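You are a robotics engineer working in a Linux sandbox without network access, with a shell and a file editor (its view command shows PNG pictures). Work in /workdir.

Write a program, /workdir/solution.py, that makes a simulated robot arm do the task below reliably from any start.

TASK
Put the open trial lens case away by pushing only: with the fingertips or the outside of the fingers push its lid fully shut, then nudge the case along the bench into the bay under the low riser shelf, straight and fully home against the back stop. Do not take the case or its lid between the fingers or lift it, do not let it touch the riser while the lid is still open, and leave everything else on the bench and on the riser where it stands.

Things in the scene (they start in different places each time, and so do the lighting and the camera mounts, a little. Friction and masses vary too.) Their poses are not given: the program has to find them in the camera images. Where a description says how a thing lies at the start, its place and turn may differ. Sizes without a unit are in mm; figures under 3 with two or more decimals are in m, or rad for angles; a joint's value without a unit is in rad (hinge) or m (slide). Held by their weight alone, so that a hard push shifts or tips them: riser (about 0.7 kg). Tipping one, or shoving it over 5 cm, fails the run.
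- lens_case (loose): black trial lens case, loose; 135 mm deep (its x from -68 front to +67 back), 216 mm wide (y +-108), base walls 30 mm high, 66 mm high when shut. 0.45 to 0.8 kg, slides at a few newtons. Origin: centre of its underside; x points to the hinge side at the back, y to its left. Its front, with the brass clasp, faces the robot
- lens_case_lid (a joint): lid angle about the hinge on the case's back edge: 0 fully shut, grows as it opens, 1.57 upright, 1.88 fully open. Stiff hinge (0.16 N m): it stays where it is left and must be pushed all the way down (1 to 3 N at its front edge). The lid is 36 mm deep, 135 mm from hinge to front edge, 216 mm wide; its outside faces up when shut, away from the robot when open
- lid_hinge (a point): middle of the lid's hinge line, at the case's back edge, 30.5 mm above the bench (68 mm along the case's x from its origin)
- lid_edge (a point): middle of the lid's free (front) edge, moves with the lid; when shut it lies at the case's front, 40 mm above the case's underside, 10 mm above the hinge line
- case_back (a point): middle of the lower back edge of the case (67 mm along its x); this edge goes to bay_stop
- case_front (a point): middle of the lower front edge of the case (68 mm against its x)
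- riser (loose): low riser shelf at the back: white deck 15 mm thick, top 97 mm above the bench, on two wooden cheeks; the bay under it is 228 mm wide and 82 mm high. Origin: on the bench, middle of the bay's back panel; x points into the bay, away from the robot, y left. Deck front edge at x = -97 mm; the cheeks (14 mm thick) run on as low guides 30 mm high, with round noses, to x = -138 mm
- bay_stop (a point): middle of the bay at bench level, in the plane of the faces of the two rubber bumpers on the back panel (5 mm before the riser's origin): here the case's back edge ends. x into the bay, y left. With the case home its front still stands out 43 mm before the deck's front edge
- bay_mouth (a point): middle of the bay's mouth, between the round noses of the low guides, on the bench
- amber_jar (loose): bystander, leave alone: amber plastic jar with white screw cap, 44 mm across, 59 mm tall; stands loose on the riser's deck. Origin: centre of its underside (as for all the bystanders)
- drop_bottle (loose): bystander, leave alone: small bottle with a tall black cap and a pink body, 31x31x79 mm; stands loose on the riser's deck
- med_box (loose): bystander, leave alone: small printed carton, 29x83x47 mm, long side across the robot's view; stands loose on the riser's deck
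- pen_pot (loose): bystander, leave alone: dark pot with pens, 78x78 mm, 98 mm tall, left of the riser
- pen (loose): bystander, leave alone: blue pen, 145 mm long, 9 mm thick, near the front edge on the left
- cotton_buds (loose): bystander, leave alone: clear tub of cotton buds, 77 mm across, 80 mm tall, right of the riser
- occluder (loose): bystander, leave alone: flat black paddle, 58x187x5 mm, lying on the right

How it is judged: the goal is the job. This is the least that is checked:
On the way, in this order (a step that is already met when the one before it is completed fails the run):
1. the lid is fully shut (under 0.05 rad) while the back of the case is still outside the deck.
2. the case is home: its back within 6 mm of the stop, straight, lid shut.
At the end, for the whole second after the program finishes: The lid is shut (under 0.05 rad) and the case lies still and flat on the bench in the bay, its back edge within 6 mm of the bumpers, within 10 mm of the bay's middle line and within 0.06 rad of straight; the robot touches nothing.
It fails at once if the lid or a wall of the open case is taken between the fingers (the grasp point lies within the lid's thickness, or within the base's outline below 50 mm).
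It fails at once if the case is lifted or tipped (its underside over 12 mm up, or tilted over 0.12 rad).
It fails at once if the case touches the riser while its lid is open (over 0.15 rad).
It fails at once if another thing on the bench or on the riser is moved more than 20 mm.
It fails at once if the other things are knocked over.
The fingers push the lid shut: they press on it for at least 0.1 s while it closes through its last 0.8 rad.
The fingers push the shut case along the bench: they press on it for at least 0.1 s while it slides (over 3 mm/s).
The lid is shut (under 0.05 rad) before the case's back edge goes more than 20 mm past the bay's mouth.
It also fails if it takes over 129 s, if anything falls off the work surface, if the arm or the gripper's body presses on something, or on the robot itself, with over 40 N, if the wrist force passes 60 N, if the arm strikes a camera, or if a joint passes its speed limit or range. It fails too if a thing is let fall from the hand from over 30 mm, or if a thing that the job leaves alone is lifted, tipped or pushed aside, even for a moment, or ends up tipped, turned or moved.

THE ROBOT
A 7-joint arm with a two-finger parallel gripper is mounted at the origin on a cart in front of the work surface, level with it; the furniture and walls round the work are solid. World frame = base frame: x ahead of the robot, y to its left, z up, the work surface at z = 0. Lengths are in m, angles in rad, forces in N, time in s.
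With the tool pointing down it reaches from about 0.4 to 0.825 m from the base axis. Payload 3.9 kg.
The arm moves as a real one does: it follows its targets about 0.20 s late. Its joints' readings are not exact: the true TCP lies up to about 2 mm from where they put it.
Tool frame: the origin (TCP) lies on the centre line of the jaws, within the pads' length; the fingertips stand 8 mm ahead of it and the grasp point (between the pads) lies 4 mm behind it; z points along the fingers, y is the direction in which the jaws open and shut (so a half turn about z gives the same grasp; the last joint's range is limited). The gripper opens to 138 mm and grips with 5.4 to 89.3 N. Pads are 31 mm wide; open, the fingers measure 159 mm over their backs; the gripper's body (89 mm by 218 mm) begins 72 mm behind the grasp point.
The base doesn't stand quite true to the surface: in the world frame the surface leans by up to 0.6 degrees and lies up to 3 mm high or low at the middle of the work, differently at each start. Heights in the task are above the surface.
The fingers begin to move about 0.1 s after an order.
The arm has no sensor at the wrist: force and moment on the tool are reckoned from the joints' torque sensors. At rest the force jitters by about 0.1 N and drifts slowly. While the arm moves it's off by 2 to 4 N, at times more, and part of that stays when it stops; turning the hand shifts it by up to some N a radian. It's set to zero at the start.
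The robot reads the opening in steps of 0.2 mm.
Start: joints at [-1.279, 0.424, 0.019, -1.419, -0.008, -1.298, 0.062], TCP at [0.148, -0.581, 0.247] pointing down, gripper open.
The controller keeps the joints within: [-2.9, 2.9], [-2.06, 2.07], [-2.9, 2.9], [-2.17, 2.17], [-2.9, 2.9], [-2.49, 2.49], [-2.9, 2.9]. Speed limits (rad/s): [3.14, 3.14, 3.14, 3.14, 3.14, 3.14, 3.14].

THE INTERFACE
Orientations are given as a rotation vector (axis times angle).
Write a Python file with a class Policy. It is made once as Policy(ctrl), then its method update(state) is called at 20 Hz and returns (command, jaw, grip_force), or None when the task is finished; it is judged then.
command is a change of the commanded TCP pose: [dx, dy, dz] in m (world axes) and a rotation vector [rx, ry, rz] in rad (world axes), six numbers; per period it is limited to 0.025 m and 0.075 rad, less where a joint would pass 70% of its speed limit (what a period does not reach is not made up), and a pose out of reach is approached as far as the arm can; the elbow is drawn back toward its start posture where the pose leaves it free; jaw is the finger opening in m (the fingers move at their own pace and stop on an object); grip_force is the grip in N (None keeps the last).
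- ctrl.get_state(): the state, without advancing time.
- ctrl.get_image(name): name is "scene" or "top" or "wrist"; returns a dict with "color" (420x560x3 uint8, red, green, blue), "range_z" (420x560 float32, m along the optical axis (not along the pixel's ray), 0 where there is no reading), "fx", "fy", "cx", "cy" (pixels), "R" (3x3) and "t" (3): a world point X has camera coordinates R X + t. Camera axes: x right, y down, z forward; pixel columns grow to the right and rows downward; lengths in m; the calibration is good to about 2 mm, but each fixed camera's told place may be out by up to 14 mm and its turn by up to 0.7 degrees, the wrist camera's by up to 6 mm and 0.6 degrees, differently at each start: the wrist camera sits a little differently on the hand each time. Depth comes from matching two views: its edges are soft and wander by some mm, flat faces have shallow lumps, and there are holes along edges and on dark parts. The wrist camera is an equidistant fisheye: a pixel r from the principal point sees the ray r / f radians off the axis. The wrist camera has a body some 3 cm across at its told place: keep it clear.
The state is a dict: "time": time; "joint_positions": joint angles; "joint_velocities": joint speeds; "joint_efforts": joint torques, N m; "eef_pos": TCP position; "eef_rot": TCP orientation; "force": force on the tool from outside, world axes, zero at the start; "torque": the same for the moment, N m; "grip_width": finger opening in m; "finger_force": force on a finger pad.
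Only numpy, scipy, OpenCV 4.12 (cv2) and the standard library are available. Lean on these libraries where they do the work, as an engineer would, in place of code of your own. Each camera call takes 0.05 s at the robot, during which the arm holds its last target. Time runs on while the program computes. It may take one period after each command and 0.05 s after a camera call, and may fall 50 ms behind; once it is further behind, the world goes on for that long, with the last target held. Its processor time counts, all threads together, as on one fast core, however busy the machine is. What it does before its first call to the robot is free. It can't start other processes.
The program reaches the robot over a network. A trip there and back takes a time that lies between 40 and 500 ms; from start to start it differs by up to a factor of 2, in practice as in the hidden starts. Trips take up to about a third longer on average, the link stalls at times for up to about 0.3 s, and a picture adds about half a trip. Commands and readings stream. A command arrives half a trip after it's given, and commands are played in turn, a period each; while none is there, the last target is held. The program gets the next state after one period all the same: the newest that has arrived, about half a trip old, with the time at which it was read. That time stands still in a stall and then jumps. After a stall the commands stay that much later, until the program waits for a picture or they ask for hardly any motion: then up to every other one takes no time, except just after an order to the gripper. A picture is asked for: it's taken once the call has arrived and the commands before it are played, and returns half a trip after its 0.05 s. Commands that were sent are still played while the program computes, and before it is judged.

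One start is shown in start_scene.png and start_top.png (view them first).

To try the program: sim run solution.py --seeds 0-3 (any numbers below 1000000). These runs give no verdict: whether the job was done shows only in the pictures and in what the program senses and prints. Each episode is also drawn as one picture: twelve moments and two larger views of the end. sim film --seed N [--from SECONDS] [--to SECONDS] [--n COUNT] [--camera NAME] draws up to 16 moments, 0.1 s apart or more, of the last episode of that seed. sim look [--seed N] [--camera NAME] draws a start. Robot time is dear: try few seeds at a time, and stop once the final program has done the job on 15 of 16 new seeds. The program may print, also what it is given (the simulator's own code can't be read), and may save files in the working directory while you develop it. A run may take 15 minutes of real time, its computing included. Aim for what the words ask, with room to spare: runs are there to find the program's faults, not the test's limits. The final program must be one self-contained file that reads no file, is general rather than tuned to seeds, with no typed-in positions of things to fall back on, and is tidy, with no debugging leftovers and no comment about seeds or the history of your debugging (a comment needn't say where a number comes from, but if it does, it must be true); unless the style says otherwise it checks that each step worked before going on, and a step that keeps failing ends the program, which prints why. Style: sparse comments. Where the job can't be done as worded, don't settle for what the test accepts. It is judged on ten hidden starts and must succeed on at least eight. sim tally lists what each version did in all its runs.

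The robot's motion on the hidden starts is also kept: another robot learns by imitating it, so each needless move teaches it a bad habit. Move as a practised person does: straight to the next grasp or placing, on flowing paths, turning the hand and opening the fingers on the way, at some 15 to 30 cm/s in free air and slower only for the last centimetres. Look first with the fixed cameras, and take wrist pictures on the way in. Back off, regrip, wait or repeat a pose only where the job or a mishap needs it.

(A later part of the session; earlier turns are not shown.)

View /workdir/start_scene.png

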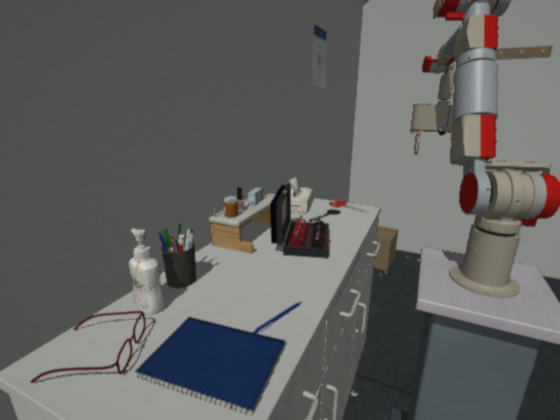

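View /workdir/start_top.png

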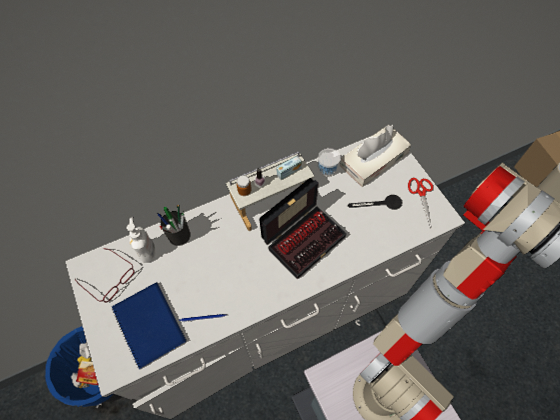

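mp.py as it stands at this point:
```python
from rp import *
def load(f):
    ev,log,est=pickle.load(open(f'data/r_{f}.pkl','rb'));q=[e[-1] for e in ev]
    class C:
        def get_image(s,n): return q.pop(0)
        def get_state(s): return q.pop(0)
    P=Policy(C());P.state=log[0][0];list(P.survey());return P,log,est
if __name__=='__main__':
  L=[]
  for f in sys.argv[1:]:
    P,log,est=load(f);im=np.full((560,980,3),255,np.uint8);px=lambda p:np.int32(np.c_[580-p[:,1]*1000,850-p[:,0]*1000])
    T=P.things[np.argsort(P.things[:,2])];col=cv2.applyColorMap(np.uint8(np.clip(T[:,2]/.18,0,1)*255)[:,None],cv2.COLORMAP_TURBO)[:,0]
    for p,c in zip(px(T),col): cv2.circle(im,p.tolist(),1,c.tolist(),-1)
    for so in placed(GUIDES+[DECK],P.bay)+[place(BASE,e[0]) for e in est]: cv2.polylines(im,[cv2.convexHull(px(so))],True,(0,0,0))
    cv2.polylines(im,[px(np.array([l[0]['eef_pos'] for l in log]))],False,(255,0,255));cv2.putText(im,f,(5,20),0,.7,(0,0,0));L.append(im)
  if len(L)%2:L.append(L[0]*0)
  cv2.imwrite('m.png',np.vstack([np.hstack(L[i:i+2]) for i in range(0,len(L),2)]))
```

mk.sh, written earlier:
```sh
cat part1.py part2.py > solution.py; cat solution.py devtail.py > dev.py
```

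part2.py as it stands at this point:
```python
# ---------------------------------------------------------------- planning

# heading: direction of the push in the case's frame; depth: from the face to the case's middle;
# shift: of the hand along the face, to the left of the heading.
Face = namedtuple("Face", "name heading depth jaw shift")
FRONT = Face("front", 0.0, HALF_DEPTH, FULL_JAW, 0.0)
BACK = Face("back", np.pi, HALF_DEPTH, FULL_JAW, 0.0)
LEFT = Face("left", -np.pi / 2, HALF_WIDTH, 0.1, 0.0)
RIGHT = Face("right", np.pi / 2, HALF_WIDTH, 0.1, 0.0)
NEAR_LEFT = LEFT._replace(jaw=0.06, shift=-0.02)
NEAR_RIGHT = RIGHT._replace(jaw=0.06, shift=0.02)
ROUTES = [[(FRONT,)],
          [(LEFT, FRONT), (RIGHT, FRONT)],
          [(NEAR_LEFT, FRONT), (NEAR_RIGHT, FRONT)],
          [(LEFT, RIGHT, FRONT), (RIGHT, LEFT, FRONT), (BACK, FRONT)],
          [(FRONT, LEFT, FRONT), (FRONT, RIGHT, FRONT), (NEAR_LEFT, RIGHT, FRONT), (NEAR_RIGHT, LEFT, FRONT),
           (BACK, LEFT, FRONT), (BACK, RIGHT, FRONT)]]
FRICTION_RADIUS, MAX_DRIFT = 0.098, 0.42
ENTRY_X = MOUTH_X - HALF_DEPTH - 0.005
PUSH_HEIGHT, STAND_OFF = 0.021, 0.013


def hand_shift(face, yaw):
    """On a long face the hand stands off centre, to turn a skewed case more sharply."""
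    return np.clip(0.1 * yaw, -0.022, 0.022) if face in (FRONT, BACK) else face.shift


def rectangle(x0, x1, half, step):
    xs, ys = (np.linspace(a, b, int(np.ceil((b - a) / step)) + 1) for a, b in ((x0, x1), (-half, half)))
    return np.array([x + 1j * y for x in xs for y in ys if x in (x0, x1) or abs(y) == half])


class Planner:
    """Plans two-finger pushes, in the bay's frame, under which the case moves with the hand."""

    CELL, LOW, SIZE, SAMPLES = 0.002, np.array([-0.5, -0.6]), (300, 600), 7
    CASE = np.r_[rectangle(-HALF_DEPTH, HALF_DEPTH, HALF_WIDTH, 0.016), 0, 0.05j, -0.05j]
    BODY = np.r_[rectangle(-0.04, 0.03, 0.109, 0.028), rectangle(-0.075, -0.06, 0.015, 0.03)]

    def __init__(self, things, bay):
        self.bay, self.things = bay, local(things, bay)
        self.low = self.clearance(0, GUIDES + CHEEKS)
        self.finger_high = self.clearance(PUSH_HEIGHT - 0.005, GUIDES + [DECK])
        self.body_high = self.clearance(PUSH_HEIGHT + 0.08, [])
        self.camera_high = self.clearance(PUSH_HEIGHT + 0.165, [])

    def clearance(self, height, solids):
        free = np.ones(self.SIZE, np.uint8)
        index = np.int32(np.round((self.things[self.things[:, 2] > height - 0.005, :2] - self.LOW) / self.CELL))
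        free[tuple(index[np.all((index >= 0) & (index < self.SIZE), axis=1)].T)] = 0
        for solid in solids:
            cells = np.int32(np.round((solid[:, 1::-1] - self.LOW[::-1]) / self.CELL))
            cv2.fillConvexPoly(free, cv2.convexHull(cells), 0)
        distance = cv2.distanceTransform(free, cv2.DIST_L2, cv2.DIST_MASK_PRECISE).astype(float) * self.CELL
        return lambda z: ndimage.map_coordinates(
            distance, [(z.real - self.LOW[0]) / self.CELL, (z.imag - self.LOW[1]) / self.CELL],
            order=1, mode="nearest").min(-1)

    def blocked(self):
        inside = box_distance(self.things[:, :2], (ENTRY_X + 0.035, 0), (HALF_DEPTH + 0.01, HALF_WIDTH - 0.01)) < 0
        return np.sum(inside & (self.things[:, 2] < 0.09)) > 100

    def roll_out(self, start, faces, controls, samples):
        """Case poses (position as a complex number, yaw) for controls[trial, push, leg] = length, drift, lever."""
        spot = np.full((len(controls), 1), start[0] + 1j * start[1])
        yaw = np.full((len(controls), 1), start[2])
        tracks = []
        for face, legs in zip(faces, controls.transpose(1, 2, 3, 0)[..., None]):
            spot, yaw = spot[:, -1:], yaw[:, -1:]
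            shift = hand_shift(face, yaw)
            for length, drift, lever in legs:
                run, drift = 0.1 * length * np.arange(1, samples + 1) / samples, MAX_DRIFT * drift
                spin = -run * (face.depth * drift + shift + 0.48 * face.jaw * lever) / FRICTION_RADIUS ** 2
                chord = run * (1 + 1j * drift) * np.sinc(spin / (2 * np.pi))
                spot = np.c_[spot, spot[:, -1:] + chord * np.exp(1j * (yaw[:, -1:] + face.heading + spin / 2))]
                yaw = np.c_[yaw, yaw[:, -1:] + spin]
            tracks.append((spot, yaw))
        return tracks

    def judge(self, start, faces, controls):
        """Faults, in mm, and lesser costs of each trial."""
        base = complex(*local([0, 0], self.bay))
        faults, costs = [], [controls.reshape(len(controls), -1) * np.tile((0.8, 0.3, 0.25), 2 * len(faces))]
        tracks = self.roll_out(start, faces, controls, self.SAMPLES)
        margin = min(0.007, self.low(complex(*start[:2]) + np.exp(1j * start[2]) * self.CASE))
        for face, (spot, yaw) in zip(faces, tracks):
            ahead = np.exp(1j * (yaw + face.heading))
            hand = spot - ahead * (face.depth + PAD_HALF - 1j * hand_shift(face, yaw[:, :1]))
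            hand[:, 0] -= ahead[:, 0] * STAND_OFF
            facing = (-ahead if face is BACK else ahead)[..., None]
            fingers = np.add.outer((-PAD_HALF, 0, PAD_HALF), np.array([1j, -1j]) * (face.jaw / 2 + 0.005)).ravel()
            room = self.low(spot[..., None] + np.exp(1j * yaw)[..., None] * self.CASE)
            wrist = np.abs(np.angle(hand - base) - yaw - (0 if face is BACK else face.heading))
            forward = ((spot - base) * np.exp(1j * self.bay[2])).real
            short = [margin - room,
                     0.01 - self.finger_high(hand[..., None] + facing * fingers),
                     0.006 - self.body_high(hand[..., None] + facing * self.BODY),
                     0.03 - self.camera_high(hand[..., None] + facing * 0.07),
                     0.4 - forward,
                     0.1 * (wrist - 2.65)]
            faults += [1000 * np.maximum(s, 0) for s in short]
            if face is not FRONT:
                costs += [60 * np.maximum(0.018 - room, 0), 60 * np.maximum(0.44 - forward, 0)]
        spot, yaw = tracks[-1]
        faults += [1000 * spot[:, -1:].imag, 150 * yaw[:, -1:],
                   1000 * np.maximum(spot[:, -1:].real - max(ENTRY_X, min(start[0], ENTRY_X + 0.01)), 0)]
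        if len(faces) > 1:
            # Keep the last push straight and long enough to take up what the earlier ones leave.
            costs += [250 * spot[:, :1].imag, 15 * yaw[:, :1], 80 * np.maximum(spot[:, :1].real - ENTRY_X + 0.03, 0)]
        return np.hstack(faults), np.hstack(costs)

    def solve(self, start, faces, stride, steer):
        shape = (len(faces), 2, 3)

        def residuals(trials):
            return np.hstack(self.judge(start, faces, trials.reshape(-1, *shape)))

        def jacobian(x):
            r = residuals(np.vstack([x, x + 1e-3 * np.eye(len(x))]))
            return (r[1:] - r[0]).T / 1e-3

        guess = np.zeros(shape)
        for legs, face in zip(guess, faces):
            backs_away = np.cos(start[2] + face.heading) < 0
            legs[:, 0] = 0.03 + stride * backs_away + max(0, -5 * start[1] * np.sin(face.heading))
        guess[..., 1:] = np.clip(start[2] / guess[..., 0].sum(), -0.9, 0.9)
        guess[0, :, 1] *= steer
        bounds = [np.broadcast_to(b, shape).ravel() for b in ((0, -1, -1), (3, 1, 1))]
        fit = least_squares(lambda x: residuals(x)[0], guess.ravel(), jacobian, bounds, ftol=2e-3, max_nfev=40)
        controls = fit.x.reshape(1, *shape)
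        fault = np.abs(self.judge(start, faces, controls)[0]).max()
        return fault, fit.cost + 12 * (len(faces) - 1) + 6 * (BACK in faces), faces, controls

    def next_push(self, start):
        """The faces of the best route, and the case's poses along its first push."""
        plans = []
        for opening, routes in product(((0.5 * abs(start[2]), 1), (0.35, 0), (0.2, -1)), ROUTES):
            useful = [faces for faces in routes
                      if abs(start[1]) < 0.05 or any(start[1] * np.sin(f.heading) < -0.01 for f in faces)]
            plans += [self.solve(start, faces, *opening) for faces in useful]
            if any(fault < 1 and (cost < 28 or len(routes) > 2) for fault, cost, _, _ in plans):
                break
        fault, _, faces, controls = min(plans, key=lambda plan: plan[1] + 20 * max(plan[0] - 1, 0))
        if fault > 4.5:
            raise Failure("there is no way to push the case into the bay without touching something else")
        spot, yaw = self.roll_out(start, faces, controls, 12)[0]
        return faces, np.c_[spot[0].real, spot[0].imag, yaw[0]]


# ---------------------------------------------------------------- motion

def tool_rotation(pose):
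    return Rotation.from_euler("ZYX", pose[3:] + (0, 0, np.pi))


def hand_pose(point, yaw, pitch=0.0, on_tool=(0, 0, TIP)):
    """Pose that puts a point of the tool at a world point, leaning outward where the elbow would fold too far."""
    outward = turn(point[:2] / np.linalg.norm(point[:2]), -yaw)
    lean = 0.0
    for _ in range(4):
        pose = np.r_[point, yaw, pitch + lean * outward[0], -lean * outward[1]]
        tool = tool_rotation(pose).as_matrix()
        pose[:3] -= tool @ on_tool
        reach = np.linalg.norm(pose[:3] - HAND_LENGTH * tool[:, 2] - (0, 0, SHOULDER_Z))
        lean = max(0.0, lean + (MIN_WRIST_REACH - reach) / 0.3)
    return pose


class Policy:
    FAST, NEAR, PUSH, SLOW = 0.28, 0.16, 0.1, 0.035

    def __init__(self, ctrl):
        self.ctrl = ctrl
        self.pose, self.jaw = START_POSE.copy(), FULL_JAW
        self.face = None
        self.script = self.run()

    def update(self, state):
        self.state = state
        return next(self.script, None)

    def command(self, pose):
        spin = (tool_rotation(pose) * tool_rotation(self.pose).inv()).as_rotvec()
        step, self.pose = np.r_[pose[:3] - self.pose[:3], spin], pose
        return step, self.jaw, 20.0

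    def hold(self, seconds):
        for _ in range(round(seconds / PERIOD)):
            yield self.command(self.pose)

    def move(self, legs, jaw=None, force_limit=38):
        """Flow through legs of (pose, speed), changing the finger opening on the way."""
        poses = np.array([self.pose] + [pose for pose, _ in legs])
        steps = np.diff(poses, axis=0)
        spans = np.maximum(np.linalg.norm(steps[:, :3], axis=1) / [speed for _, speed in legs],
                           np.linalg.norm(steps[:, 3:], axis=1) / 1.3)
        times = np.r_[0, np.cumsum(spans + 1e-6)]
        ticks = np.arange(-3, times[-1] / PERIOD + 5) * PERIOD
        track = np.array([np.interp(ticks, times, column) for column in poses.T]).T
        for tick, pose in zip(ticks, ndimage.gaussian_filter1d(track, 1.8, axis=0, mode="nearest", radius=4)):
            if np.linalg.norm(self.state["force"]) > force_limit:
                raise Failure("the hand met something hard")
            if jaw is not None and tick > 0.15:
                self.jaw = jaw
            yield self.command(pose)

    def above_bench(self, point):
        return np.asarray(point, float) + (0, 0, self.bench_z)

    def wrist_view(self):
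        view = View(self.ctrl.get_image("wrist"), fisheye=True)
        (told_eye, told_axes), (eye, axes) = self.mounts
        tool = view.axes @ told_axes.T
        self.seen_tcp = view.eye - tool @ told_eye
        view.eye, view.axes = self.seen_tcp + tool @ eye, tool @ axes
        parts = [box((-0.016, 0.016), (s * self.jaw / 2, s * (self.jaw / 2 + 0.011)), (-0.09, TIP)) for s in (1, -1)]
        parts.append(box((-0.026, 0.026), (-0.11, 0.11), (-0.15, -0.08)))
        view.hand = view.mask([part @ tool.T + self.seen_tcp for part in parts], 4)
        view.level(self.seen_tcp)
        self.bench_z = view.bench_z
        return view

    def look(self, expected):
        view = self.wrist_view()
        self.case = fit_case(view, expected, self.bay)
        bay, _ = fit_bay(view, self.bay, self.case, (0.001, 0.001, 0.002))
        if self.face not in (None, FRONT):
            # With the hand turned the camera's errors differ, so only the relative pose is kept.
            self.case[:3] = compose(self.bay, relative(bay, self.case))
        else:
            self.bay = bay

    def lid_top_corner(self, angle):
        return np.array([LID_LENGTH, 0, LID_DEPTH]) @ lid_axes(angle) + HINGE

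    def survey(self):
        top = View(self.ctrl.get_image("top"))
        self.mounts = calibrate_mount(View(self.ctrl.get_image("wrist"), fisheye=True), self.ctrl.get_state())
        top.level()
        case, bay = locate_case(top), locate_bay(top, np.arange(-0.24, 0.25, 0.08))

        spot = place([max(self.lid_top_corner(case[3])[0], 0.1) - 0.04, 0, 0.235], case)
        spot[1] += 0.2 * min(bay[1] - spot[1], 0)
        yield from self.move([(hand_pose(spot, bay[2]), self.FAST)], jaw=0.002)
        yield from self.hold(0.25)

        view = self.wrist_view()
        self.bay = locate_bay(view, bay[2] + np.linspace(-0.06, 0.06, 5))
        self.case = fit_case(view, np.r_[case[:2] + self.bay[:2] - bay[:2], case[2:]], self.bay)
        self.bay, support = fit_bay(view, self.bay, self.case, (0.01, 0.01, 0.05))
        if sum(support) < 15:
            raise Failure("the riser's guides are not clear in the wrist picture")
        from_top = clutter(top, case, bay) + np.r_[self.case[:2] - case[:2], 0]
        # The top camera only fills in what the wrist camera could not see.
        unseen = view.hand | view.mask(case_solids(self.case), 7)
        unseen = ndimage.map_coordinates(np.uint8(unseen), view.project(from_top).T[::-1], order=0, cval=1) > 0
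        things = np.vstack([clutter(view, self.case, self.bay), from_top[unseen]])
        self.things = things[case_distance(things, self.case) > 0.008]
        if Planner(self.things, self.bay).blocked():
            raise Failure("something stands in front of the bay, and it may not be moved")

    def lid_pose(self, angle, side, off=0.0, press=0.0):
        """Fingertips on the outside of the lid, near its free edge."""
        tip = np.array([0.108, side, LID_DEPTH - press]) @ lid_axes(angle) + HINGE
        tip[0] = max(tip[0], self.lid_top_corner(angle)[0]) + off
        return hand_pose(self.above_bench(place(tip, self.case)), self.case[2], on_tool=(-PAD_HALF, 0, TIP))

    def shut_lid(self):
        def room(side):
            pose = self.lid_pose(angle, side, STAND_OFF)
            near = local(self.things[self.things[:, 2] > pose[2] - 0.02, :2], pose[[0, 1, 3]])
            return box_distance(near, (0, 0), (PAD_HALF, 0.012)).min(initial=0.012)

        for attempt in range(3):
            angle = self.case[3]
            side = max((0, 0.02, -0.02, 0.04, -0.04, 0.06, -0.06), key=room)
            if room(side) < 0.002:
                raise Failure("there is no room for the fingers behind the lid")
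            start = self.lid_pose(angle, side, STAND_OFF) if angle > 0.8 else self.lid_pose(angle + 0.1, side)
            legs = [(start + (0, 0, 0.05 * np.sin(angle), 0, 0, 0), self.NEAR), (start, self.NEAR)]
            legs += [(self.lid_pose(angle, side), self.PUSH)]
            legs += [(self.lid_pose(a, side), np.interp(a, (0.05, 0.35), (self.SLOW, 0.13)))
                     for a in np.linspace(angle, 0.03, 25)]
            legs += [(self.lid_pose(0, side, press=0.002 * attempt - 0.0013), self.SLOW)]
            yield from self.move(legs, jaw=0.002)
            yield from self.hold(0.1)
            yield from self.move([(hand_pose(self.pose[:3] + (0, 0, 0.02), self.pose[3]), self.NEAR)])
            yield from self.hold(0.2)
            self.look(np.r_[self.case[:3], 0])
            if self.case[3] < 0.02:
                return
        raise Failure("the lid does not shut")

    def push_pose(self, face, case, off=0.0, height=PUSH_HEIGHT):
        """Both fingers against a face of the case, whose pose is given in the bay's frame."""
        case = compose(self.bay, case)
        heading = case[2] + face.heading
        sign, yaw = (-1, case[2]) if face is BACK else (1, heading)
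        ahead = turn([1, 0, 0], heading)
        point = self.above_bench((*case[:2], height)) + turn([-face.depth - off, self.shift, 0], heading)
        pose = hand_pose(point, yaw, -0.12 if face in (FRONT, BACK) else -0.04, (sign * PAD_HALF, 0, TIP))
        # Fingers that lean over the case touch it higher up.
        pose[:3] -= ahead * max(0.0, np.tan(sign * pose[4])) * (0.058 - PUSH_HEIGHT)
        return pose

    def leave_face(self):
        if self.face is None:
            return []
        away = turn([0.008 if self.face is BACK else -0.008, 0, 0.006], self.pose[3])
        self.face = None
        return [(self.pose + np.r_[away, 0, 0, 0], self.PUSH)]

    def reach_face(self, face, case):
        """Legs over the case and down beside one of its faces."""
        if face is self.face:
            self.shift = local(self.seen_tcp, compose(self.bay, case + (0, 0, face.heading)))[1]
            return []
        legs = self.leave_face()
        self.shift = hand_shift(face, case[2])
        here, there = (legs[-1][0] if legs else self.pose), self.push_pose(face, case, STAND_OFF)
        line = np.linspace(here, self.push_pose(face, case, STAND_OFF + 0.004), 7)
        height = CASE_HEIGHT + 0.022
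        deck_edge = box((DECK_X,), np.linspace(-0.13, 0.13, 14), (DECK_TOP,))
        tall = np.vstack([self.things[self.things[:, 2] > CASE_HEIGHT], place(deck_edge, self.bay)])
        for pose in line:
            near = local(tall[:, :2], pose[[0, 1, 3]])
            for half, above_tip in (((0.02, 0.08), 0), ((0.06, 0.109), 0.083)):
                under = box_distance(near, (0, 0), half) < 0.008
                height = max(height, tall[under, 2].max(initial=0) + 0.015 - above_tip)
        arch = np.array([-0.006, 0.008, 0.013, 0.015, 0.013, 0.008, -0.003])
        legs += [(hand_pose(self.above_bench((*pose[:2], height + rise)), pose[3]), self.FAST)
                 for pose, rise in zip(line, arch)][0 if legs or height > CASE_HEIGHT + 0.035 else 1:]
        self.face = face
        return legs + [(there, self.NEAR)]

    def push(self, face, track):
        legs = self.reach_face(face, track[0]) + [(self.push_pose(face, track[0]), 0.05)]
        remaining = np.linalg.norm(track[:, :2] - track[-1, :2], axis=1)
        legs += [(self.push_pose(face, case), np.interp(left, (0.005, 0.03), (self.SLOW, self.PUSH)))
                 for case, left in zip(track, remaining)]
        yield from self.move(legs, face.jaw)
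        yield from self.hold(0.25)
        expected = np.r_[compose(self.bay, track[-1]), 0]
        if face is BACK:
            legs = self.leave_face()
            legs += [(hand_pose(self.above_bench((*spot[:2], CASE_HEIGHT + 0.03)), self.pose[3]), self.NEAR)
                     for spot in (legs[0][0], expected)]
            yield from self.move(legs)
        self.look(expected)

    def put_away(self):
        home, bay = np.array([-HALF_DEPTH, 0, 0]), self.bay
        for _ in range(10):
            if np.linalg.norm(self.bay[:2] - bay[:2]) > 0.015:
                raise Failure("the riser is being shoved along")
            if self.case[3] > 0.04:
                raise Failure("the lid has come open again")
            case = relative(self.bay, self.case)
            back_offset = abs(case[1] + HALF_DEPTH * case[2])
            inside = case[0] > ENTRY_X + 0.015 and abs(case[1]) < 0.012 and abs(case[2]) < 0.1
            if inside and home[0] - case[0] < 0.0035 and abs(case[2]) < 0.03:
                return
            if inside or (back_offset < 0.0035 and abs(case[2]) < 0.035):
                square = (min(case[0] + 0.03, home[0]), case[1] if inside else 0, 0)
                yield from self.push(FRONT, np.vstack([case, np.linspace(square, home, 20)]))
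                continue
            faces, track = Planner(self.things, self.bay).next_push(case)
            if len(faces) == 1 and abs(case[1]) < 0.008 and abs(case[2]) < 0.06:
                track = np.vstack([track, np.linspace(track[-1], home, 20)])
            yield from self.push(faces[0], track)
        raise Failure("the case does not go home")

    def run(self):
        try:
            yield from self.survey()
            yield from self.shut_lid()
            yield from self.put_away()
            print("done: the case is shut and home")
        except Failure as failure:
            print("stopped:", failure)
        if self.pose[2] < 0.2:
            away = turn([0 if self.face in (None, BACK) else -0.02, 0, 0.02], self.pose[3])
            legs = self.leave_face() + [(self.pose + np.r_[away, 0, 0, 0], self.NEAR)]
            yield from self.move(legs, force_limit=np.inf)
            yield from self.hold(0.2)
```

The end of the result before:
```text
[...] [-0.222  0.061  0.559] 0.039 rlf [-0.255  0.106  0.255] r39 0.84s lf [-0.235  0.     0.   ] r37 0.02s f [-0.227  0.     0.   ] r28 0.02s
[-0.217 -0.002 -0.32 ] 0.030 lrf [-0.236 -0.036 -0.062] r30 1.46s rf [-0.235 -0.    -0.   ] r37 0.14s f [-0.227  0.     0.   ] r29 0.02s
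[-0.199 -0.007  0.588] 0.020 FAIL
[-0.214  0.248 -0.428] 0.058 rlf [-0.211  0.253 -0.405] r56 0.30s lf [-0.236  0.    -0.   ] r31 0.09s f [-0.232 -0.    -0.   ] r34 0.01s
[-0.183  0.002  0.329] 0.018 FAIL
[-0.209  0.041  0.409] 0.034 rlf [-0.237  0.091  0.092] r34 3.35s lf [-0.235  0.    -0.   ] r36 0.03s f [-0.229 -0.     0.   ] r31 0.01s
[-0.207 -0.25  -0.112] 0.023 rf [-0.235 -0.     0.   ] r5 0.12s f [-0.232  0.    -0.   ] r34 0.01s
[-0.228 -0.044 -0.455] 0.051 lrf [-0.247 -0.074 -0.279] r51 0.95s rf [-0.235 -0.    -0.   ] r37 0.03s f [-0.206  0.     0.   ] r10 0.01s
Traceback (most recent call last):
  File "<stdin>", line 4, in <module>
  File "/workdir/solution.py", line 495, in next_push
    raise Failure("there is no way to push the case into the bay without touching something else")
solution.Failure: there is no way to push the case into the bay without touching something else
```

```bash
cd /workdir; python3 - <<'E'
from mp import *
P,log,est=load('48227');c,b,_=est[-1];pl=Planner(P.things,b);q=relative(b,c)
T=pl.things;print(T[(T[:,0]<-.1)&(abs(T[:,1]-.1)<.27)])
for p in (pl,Planner(np.array([[1.,0,0]]),b)):
 for r in [(BACK,LEFT,FRONT),(LEFT,FRONT)]:
  for o in ((.27,1),(.35,0),(.2,-1)):
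    f,cost,_,u=p.solve(q,r,*o);F=p.judge(q,r,u)[0][0];print(o,round(f,1),round(cost),F[:-3].reshape(len(r),6,-1).max(2).round(1).tolist(),F[-3:],[(np.round(s[0,-1],3),y[0,-1].round(2)) for s,y in p.roll_out(q,r,u,2)][0])
E
```

```text
[[-0.1623 -0.1689  0.0788]
 [-0.1645 -0.1696  0.0766]
 [-0.163  -0.1687  0.0815]
 [-0.1661 -0.1682  0.0762]
 [-0.1653 -0.1678  0.0787]
 [-0.1649 -0.1687  0.08  ]
 [-0.1686 -0.1699  0.0731]
 [-0.1672 -0.1673  0.0775]
 [-0.1665 -0.167   0.0798]
 [-0.1663 -0.1689  0.0802]
 [-0.1658 -0.1694  0.0818]
 [-0.1699 -0.1674  0.0737]
 [-0.169  -0.1667  0.0765]
 [-0.1686 -0.1674  0.0779]
 [-0.168  -0.1676  0.0798]
 [-0.1675 -0.1682  0.0813]
 [-0.1673 -0.17    0.0818]
 [-0.1712 -0.1671  0.0745]
 [-0.1709 -0.1685  0.0753]
 [-0.1701 -0.1681  0.0778]
 [-0.1693 -0.1677  0.0802]
 [-0.169  -0.1687  0.0813]
 [-0.1686 -0.17    0.0823]
 [-0.1725 -0.1669  0.0751]
 [-0.1717 -0.1667  0.0774]
 [-0.1713 -0.1675  0.0788]
 [-0.1706 -0.1676  0.0807]
 [-0.1701 -0.1682  0.0823]
 [-0.1738 -0.1669  0.0756]
 [-0.1729 -0.1663  0.0783]
 [-0.1722 -0.166   0.0805]
 [-0.1723 -0.1686  0.0803]
 [-0.1717 -0.1689  0.0821]
 [-0.1756 -0.1684  0.0747]
 [-0.1742 -0.166   0.079 ]
 [-0.1737 -0.1667  0.0804]
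 [-0.1736 -0.1685  0.0809]
 [-0.173  -0.169   0.0825]
 [-0.1765 -0.1668  0.0767]
 [-0.1763 -0.1685  0.0772]
 [-0.1754 -0.1678  0.0799]
 [-0.1751 -0.1693  0.0806]
 [-0.1745 -0.1696  0.0824]
 [-0.1786 -0.1694  0.0748]
 [-0.1773 -0.1674  0.0786]
 [-0.1768 -0.168   0.0802]
 [-0.1761 -0.1679  0.0823]
 [-0.1759 -0.1697  0.0828]
 [-0.1797 -0.1685  0.0761]
 [-0.1786 -0.1696  0.0793]
 [-0.1774 -0.1679  0.0829]
 [-0.1813 -0.1695  0.0757]
 [-0.1804 -0.1688  0.0784]
 [-0.18   -0.1699  0.0795]
 [-0.1823 -0.1684  0.0772]
 [-0.1821 -0.17    0.0779]
 [-0.1812 -0.1694  0.0804]
 [-0.1833 -0.1697  0.0786]
 [-0.1827 -0.1699  0.0805]
 [-0.221  -0.1045  0.0038]
 [-0.2207 -0.1058  0.0047]
 [-0.2208 -0.108   0.0044]
 [-0.2214 -0.1114  0.0028]
 [-0.2222 -0.1019  0.0051]
 [-0.2227 -0.105   0.0036]
 [-0.2222 -0.106   0.005 ]
 [-0.2226 -0.1088  0.004 ]
 [-0.2232 -0.1121  0.0024]
 [-0.224  -0.1006  0.0047]
 [-0.2245 -0.1036  0.0033]
 [-0.2238 -0.1042  0.0053]
 [-0.2242 -0.1071  0.0042]
 [-0.2237 -0.1081  0.0055]
 [-0.2246 -0.112   0.0032]
 [-0.2257 -0.1012  0.0045]
 [-0.2255 -0.1027  0.0051]
 [-0.2255 -0.1047  0.0052]
 [-0.2257 -0.1071  0.0048]
 [-0.2264 -0.1106  0.0028]
 [-0.226  -0.1119  0.0039]
 [-0.2274 -0.1017  0.0044]
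 [-0.2269 -0.1027  0.0058]
 [-0.2273 -0.1054  0.0049]
 [-0.2272 -0.1072  0.0053]
 [-0.227  -0.1089  0.0057]
 [-0.228  -0.1129  0.0031]
 [-0.229  -0.102   0.0046]
 [-0.2294 -0.1047  0.0038]
 [-0.2292 -0.1064  0.0042]
 [-0.2289 -0.1077  0.0052]
 [-0.2298 -0.1114  0.003 ]
 [-0.2291 -0.1122  0.0047]
 [-0.2307 -0.1024  0.0047]
 [-0.2312 -0.1053  0.0035]
 [-0.2311 -0.1071  0.0039]
 [-0.2308 -0.1086  0.0046]
 [-0.2299 -0.1089  0.0069]
 [-0.2329 -0.1038  0.0035]
 [-0.2331 -0.1062  0.0029]
 [-0.2321 -0.1064  0.0055]
 [-0.2327 -0.1136  0.0041]
 [-0.2324 -0.115   0.005 ]
 [-0.2345 -0.1042  0.0036]
 [-0.234  -0.1053  0.0048]
 [-0.2345 -0.1081  0.0038]
 [-0.2343 -0.1138  0.0045]
 [-0.2345 -0.1162  0.0041]
 [-0.2363 -0.1068  0.0034]
 [-0.2361 -0.1084  0.0041]
 [-0.2358 -0.116   0.005 ]
 [-0.2362 -0.1188  0.0041]
 [-0.2381 -0.1195  0.0038]
 [-0.2396 -0.1176  0.0042]
 [-0.2397 -0.1198  0.0041]
 [-0.2397 -0.1218  0.0042]
 [-0.2396 -0.1237  0.0046]
 [-0.241  -0.1174  0.0051]
 [-0.2408 -0.119   0.0057]
 [-0.2415 -0.1224  0.0041]
 [-0.2409 -0.1234  0.0055]
 [-0.2426 -0.1288  0.0016]
 [-0.243  -0.1205  0.0045]
 [-0.2424 -0.1214  0.0061]
 [-0.2427 -0.1241  0.0053]
 [-0.2444 -0.1204  0.0052]
 [-0.2442 -0.1221  0.0058]
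 [-0.2464 -0.1152  0.0044]
 [-0.2455 -0.1157  0.0065]
 [-0.2459 -0.1204  0.0059]
 [-0.246  -0.1226  0.0058]
 [-0.2467 -0.126   0.0043]
 [-0.2464 -0.1275  0.0051]
 [-0.2482 -0.1159  0.0042]
 [-0.2484 -0.1182  0.004 ]
 [-0.248  -0.1235  0.0053]
 [-0.2489 -0.1272  0.0034]
 [-0.2485 -0.1287  0.0043]
 [-0.2503 -0.1191  0.0036]
 [-0.2496 -0.1198  0.0053]
 [-0.2499 -0.1244  0.0049]
 [-0.2503 -0.1273  0.004 ]
 [-0.2505 -0.1295  0.0039]
 [-0.2501 -0.1308  0.005 ]
 [-0.2517 -0.1189  0.0045]
 [-0.2514 -0.1204  0.0052]
 [-0.2518 -0.1252  0.0045]
 [-0.2515 -0.1267  0.0053]
 [-0.252  -0.1297  0.0044]
 [-0.2527 -0.133   0.003 ]
 [-0.2534 -0.1193  0.0046]
 [-0.253  -0.1206  0.0056]
 [-0.2541 -0.1287  0.0036]
 [-0.2534 -0.1295  0.0052]
 [-0.2539 -0.1325  0.0043]
 [-0.2545 -0.1356  0.0032]
 [-0.2556 -0.1227  0.0037]
 [-0.2552 -0.1239  0.0049]
 [-0.2551 -0.1278  0.0054]
 [-0.2557 -0.1309  0.0042]
 [-0.255  -0.1318  0.0058]
 [-0.2563 -0.1361  0.0033]
 [-0.2576 -0.1235  0.0034]
 [-0.2575 -0.1253  0.0037]
 [-0.2575 -0.1315  0.0042]
 [-0.2574 -0.1335  0.0045]
 [-0.2581 -0.1367  0.0032]
 [-0.2591 -0.1318  0.0045]
 [-0.2584 -0.1326  0.0062]
 [-0.2601 -0.1377  0.0027]
 [-0.2613 -0.133   0.0038]
 [-0.2605 -0.1336  0.0057]
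 [-0.2616 -0.1377  0.0035]
 [-0.2629 -0.1352  0.0045]
 [-0.2628 -0.1372  0.0047]
 [-0.2634 -0.1403  0.0036]
 [-0.2645 -0.1354  0.0049]
 [-0.265  -0.1384  0.004 ]
 [-0.2651 -0.1407  0.0039]
 [-0.2663 -0.138   0.0051]
 [-0.267  -0.1414  0.0038]
 [-0.2683 -0.1389  0.0047]
 [-0.2687 -0.1418  0.0041]
 [-0.2693 -0.1448  0.0031]
 [-0.2706 -0.1403  0.0038]
 [-0.2705 -0.1423  0.0042]
 [-0.2707 -0.1446  0.0041]
 [-0.2721 -0.1424  0.0047]
 [-0.2726 -0.1454  0.0039]
 [-0.2739 -0.1429  0.0048]
 [-0.2743 -0.1456  0.0043]
 [-0.2863 -0.153   0.0052]
 [-0.2883 -0.1549  0.0073]
 [-0.2892 -0.1584  0.0059]
 [-0.2916 -0.1598  0.0092]
 [-0.2883 -0.1478  0.0063]
 [-0.2887 -0.152   0.0033]
 [-0.2893 -0.156   0.0007]
 [-0.2927 -0.1559  0.0074]
 [-0.2931 -0.1602  0.0043]
 [-0.2943 -0.1632  0.0039]
 [-0.2902 -0.1476  0.0026]
 [-0.292  -0.1498  0.0041]
 [-0.2939 -0.1518  0.006 ]
 [-0.2962 -0.1533  0.0091]
 [-0.2953 -0.1595  0.0016]
 [-0.2982 -0.1601  0.0067]
 [-0.2982 -0.1649  0.0025]
 [-0.3001 -0.1669  0.0043]
 [-0.2966 -0.1552  0.0007]
 [-0.2984 -0.1575  0.0019]
 [-0.299  -0.1614 -0.0003]
 [-0.3009 -0.1635  0.0014]
 [-0.3026 -0.1659  0.0025]
 [-0.3033 -0.1697  0.0005]
 [-0.3011 -0.161  -0.0035]
 [-0.303  -0.163  -0.0014]
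 [-0.3069 -0.1619  0.0072]
 [-0.3058 -0.1687 -0.0013]
 [-0.3082 -0.1699  0.0022]
 [-0.3069 -0.1647 -0.0031]
 [-0.3088 -0.1667 -0.0011]
 [-0.3104 -0.1692 -0.0004]
 [-0.3134 -0.1673 -0.0001]
 [-0.325  -0.1694  0.0058]
 [-0.3265 -0.1699  0.0007]
 [-0.3303 -0.1667  0.0038]
 [-0.332  -0.1689  0.005 ]
 [-0.3343 -0.168   0.003 ]
 [-0.3369 -0.1667  0.0019]
 [-0.3394 -0.1676  0.0061]
 [-0.3413 -0.1675  0.0022]
 [-0.345  -0.1694  0.0002]
 [-0.2913  0.3698  0.0065]
 [-0.2926  0.3672  0.0069]
 [-0.295   0.3683  0.0056]]
(0.27, 1) 17.3 424 [[0.0, 0.0, 0.0, 0.0, 0.0, 0.0], [5.1, 0.0, 0.0, 0.0, 0.0, 0.0], [5.7, 0.0, 0.0, 0.0, 0.0, 0.0]] [-17.322   -0.2636   0.    ] (np.complex128(-0.26+0.201j), np.float64(0.29))
(0.35, 0) 7.0 263 [[0.0, 0.0, 0.0, 0.0, 0.0, 0.0], [5.5, 0.0, 0.0, 0.0, 0.0, 0.0], [7.0, 0.0, 0.0, 0.0, 0.0, 0.0]] [-2.1711 -0.0265  0.    ] (np.complex128(-0.281+0.198j), np.float64(0.26))
(0.2, -1) 6.8 281 [[0.0, 0.0, 0.0, 0.0, 0.0, 0.0], [5.3, 0.0, 0.0, 0.0, 0.0, 0.0], [6.8, 0.0, 0.0, 0.0, 0.0, 0.0]] [-1.6889 -2.0255  3.6841] (np.complex128(-0.257+0.209j), np.float64(0.39))
(0.27, 1) 18.1 720 [[7.0, 6.4, 0.0, 0.0, 0.0, 0.0], [5.3, 0.0, 0.0, 0.0, 0.0, 0.0]] [ 2.2511  1.4974 18.0618] (np.complex128(-0.19+0.002j), np.float64(0.01))
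(0.35, 0) 7.0 616 [[7.0, 0.0, 0.0, 0.0, 0.0, 0.0], [6.0, 0.0, 0.0, 0.0, 0.0, 0.0]] [5.006  6.1168 3.3227] (np.complex128(-0.203+0.005j), np.float64(0.04))
(0.2, -1) 7.0 528 [[7.0, 0.0, 0.0, 0.0, 0.0, 0.0], [5.2, 0.0, 0.0, 0.0, 0.0, 0.0]] [2.4395 1.6301 2.7657] (np.complex128(-0.204+0.002j), np.float64(0.01))
(0.27, 1) 0.0 31 [[0.0, 0.0, 0.0, 0.0, 0.0, 0.0], [0.0, 0.0, 0.0, 0.0, 0.0, 0.0], [0.0, 0.0, 0.0, 0.0, 0.0, 0.0]] [0.003  0.0055 0.    ] (np.complex128(-0.258+0.204j), np.float64(0.35))
(0.35, 0) 0.0 31 [[0.0, 0.0, 0.0, 0.0, 0.0, 0.0], [0.0, 0.0, 0.0, 0.0, 0.0, 0.0], [0.0, 0.0, 0.0, 0.0, 0.0, 0.0]] [-0.0207  0.0196  0.    ] (np.complex128(-0.258+0.207j), np.float64(0.34))
(0.2, -1) 0.1 31 [[0.0, 0.0, 0.0, 0.0, 0.0, 0.0], [0.0, 0.0, 0.0, 0.0, 0.0, 0.0], [0.0, 0.0, 0.0, 0.0, 0.0, 0.0]] [0.0352 0.0979 0.    ] (np.complex128(-0.258+0.207j), np.float64(0.33))
(0.27, 1) 7.0 300 [[7.0, 0.0, 0.0, 0.0, 0.0, 0.0], [0.0, 0.0, 0.0, 0.0, 0.0, 0.0]] [0.8323 2.0502 0.    ] (np.complex128(-0.209+0.002j), np.float64(-0.02))
(0.35, 0) 7.0 239 [[7.0, 0.0, 0.0, 0.0, 0.0, 0.0], [0.0, 0.0, 0.0, 0.0, 0.0, 0.0]] [0.0545 0.0364 0.    ] (np.complex128(-0.232+0j), np.float64(-0.0))
(0.2, -1) 7.0 293 [[7.0, 0.0, 0.0, 0.0, 0.0, 0.0], [0.0, 0.0, 0.0, 0.0, 0.0, 0.0]] [0.7781 0.478  0.    ] (np.complex128(-0.207+0.001j), np.float64(0.02))
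```

```bash
cd /workdir; sed -i 's/wrist - 2.65/wrist - 2.75/' part2.py; sh mk.sh; cat > vertail.py <<'E'
_Q=Policy
class Policy(_Q):
    def survey(s):
        yield from super().survey(); s.p1=s.pose.copy(); s.b1=s.bay.copy()
    def run(s):
        yield from super().run()
        if not hasattr(s,'p1'): return
        yield from s.move([(s.pose+(-.03,0,.12,0,0,0),.3),(s.p1,.3)]); yield from s.hold(.4)
        v=s.wrist_view(); s.case=fit_case(v,s.case,s.bay); s.bay,n=fit_bay(v,s.bay,s.case,(.01,.01,.05)); s.say('VERIFY'); print('   riser moved',s.bay-s.b1,n)
E
cat dev.py vertail.py > ver.py; cp ver.py exp.py; cat >> exp.py <<'E'
_n2=Planner.next_push; _R=ROUTES[:]; ROUTES[:]=[[(BACK,FRONT),(BACK,LEFT,FRONT),(BACK,RIGHT,FRONT)]]
def _n3(s,q):
    r=_n2(s,q); ROUTES[:]=_R; return r
Planner.next_push=_n3
E
sim run exp.py --seeds 28; sim run ver.py --seeds 20,21,24,55,68,6
```

```text
seed 28: ran (24.93 s, 2.08 s of it while the program computed)
  peaks (forces smoothed over 0.04 s; joint_speed as a share of its limit): {'wrist_N': 19.55, 'joint_speed': 0.32}
  printed:
    survey 5.0 rel [-0.262   0.0241  0.6237] lid 1.392 bay [ 0.733   0.0626 -0.0684] z -0.0024 trk [-0.5 -3.3  0.5] 
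    look 9.5 rel [-0.265   0.0235  0.6178] lid 0.011 bay [ 0.733   0.0618 -0.058 ] z -0.0019 trk [-0.5 -0.  -2.7] 
      plan ['back', 'front'] -> [-0.3101 -0.0022  0.0628]
    look 14.8 rel [-0.3145 -0.002   0.0581] lid 0.008 bay [ 0.7341  0.0612 -0.064 ] z -0.0019 trk [6.  3.8 0.3] 
      plan ['front'] -> [-0.2931 -0.      0.    ]
    look 20.1 rel [-0.0696 -0.0049  0.0012] lid 0.004 bay [ 0.7347  0.0637 -0.0644] z -0.0008 trk [-0.4 -0.1 -0.6] [-0.0143  0.0081]
    done: the case is shut and home
    Traceback (most recent call last):
      File "/workdir/exp.py", line 760, in update
        try: r=super().update(st)
               ~~~~~~~~~~~~~~^^^^
      File "/workdir/exp.py", line 530, in update
        return next(self.script, None)
      File "/workdir/exp.py", line 776, in run
        v=s.wrist_view(); s.case=fit_case(v,s.case,s.bay); s.bay,n=fit_bay(v,s.bay,s.case,(.01,.01,.05)); s.say('VERIFY'); print('   riser moved',s.bay-s.b1,n)
                                 ~~~~~~~~^^^^^^^^^^^^^^^^
      File "/workdir/exp.py", line 317, in fit_case
        raise Failure("the case's outline is not clear in the wrist picture")
    program.Failure: the case's outline is not clear in the wrist picture
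    
    data/r_02429.pkl
seed 28 drawn, picture: /workdir/pics/film_17_28.png
1 run
seed 20: ran (24.11 s, 0.85 s of it while the program computed)
  peaks (forces smoothed over 0.04 s; joint_speed as a share of its limit): {'wrist_N': 9.27, 'joint_speed': 0.49}
  printed:
    survey 4.2 rel [-0.2549 -0.101   0.4048] lid 1.467 bay [ 0.7442  0.0513 -0.0111] z -0.0022 trk [-1.  -2.3 -0.2] 
    look 8.8 rel [-0.2637 -0.1029  0.4259] lid 0.004 bay [ 0.7444  0.0488 -0.011 ] z -0.0021 trk [-0.3 -0.7 -2.4] 
      plan ['right', 'front'] -> [-0.2961 -0.      0.    ]
    look 13.5 rel [-0.2885  0.0003 -0.0038] lid 0.007 bay [ 0.7444  0.0488 -0.011 ] z -0.0020 trk [ 0.4 -0.7 -0.4] [-0.0161  0.0067]
    look 19.4 rel [-0.0692 -0.0016 -0.001 ] lid 0.002 bay [ 0.7436  0.0488 -0.011 ] z -0.0020 trk [-1.  -0.5 -1. ] [-0.0142  0.0007]
    done: the case is shut and home
    Traceback (most recent call last):
      File "/workdir/ver.py", line 760, in update
        try: r=super().update(st)
               ~~~~~~~~~~~~~~^^^^
      File "/workdir/ver.py", line 530, in update
        return next(self.script, None)
      File "/workdir/ver.py", line 776, in run
        v=s.wrist_view(); s.case=fit_case(v,s.case,s.bay); s.bay,n=fit_bay(v,s.bay,s.case,(.01,.01,.05)); s.say('VERIFY'); print('   riser moved',s.bay-s.b1,n)
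                                 ~~~~~~~~^^^^^^^^^^^^^^^^
      File "/workdir/ver.py", line 317, in fit_case
        raise Failure("the case's outline is not clear in the wrist picture")
    program.Failure: the case's outline is not clear in the wrist picture
    
    data/r_64442.pkl
seed 21: ran (7.42 s, 0.82 s of it while the program computed)
  peaks (forces smoothed over 0.04 s; joint_speed as a share of its limit): {'wrist_N': 2.62, 'joint_speed': 0.17}
  printed:
    stopped: something stands in front of the bay, and it may not be moved
    data/r_66600.pkl
seed 24: stopped at 8.27 s: the arm or the gripper's body pressed on something with over 40 N (gripper body/arm wrist3 on lens_case_lid_c1) (8.27 s, 0.8 s of it while the program computed)
  peaks (forces smoothed over 0.04 s; joint_speed as a share of its limit): {'wrist_N': 42.53, 'joint_speed': 0.15}
  printed:
    survey 4.3 rel [-0.2497 -0.1996  0.2572] lid 1.509 bay [ 0.7516  0.0928 -0.0269] z -0.0027 trk [-1.4 -0.8  0.1] 
seed 55: ran (21.12 s, 1.12 s of it while the program computed)
  peaks (forces smoothed over 0.04 s; joint_speed as a share of its limit): {'wrist_N': 16.3, 'joint_speed': 0.31}
  printed:
    survey 4.9 rel [-0.2405  0.0099  0.2962] lid 1.182 bay [ 0.7515  0.0938 -0.0449] z -0.0040 trk [-2.   0.   0.2] 
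    look 9.5 rel [-0.2467  0.0075  0.2989] lid 0.007 bay [ 0.7504  0.0921 -0.0459] z -0.0028 trk [-0.  -0.4 -2. ] 
      plan ['front'] -> [-0.2047  0.0009  0.0028]
    look 13.0 rel [-0.2062  0.0028  0.0048] lid 0.009 bay [ 0.7504  0.0915 -0.0459] z -0.0024 trk [-0.3 -0.6 -0.6] [-0.0144  0.0202]
    look 16.0 rel [-0.0691 -0.0015 -0.0002] lid 0.003 bay [ 0.7501  0.0931 -0.0458] z -0.0032 trk [-0.6 -0.4 -0.6] [-0.0142  0.0197]
    done: the case is shut and home
    Traceback (most recent call last):
      File "/workdir/ver.py", line 760, in update
        try: r=super().update(st)
               ~~~~~~~~~~~~~~^^^^
      File "/workdir/ver.py", line 530, in update
        return next(self.script, None)
      File "/workdir/ver.py", line 776, in run
        v=s.wrist_view(); s.case=fit_case(v,s.case,s.bay); s.bay,n=fit_bay(v,s.bay,s.case,(.01,.01,.05)); s.say('VERIFY'); print('   riser moved',s.bay-s.b1,n)
                                 ~~~~~~~~^^^^^^^^^^^^^^^^
      File "/workdir/ver.py", line 317, in fit_case
        raise Failure("the case's outline is not clear in the wrist picture")
    program.Failure: the case's outline is not clear in the wrist picture
    
    data/r_44454.pkl
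seed 68: ran (20.39 s, 0.97 s of it while the program computed)
  peaks (forces smoothed over 0.04 s; joint_speed as a share of its limit): {'wrist_N': 7.42, 'joint_speed': 0.33}
  printed:
    survey 4.9 rel [-0.2495  0.0202  0.1759] lid 1.426 bay [0.7082 0.1429 0.0026] z -0.0023 trk [ 0.9 -2.8 -0.1] 
    look 9.4 rel [-0.253   0.0184  0.1777] lid 0.004 bay [0.7082 0.1411 0.0026] z -0.0026 trk [ 0.9 -2.3 -1.9] 
      plan ['front'] -> [-0.205   0.0009 -0.0003]
    look 12.6 rel [-0.2058  0.0019 -0.0059] lid 0.008 bay [0.7082 0.1409 0.0026] z -0.0024 trk [ 0.5 -1.7 -0.3] [-0.014   0.0149]
    look 15.5 rel [-0.0691  0.0003  0.0011] lid 0.003 bay [0.709  0.1409 0.0027] z -0.0015 trk [ 0.5 -0.4 -0.1] [-0.0143  0.0143]
    done: the case is shut and home
    Traceback (most recent call last):
      File "/workdir/ver.py", line 760, in update
        try: r=super().update(st)
               ~~~~~~~~~~~~~~^^^^
      File "/workdir/ver.py", line 530, in update
        return next(self.script, None)
      File "/workdir/ver.py", line 776, in run
        v=s.wrist_view(); s.case=fit_case(v,s.case,s.bay); s.bay,n=fit_bay(v,s.bay,s.case,(.01,.01,.05)); s.say('VERIFY'); print('   riser moved',s.bay-s.b1,n)
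                                 ~~~~~~~~^^^^^^^^^^^^^^^^
      File "/workdir/ver.py", line 317, in fit_case
        raise Failure("the case's outline is not clear in the wrist picture")
    program.Failure: the case's outline is not clear in the wrist picture
    
    data/r_69208.pkl
seed 6: stopped at 7.80 s: the arm or the gripper's body pressed on something with over 40 N (gripper body/arm wrist3 on lens_case_lid_c0) (7.8 s, 0.38 s of it while the program computed)
  peaks (forces smoothed over 0.04 s; joint_speed as a share of its limit): {'wrist_N': 41.31, 'joint_speed': 0.21}
  printed:
    survey 4.2 rel [-0.2606 -0.0056 -0.3308] lid 1.459 bay [ 0.7496 -0.0313 -0.0292] z -0.0022 trk [-0.9 -0.3 -0. ] 
seed 6 drawn, picture: /workdir/pics/film_23_6.png
seed 20 drawn, picture: /workdir/pics/film_23_20.png
seed 21 drawn, picture: /workdir/pics/film_23_21.png
seed 24 drawn, picture: /workdir/pics/film_23_24.png
seed 55 drawn, picture: /workdir/pics/film_23_55.png
seed 68 drawn, picture: /workdir/pics/film_23_68.png
6 run
```

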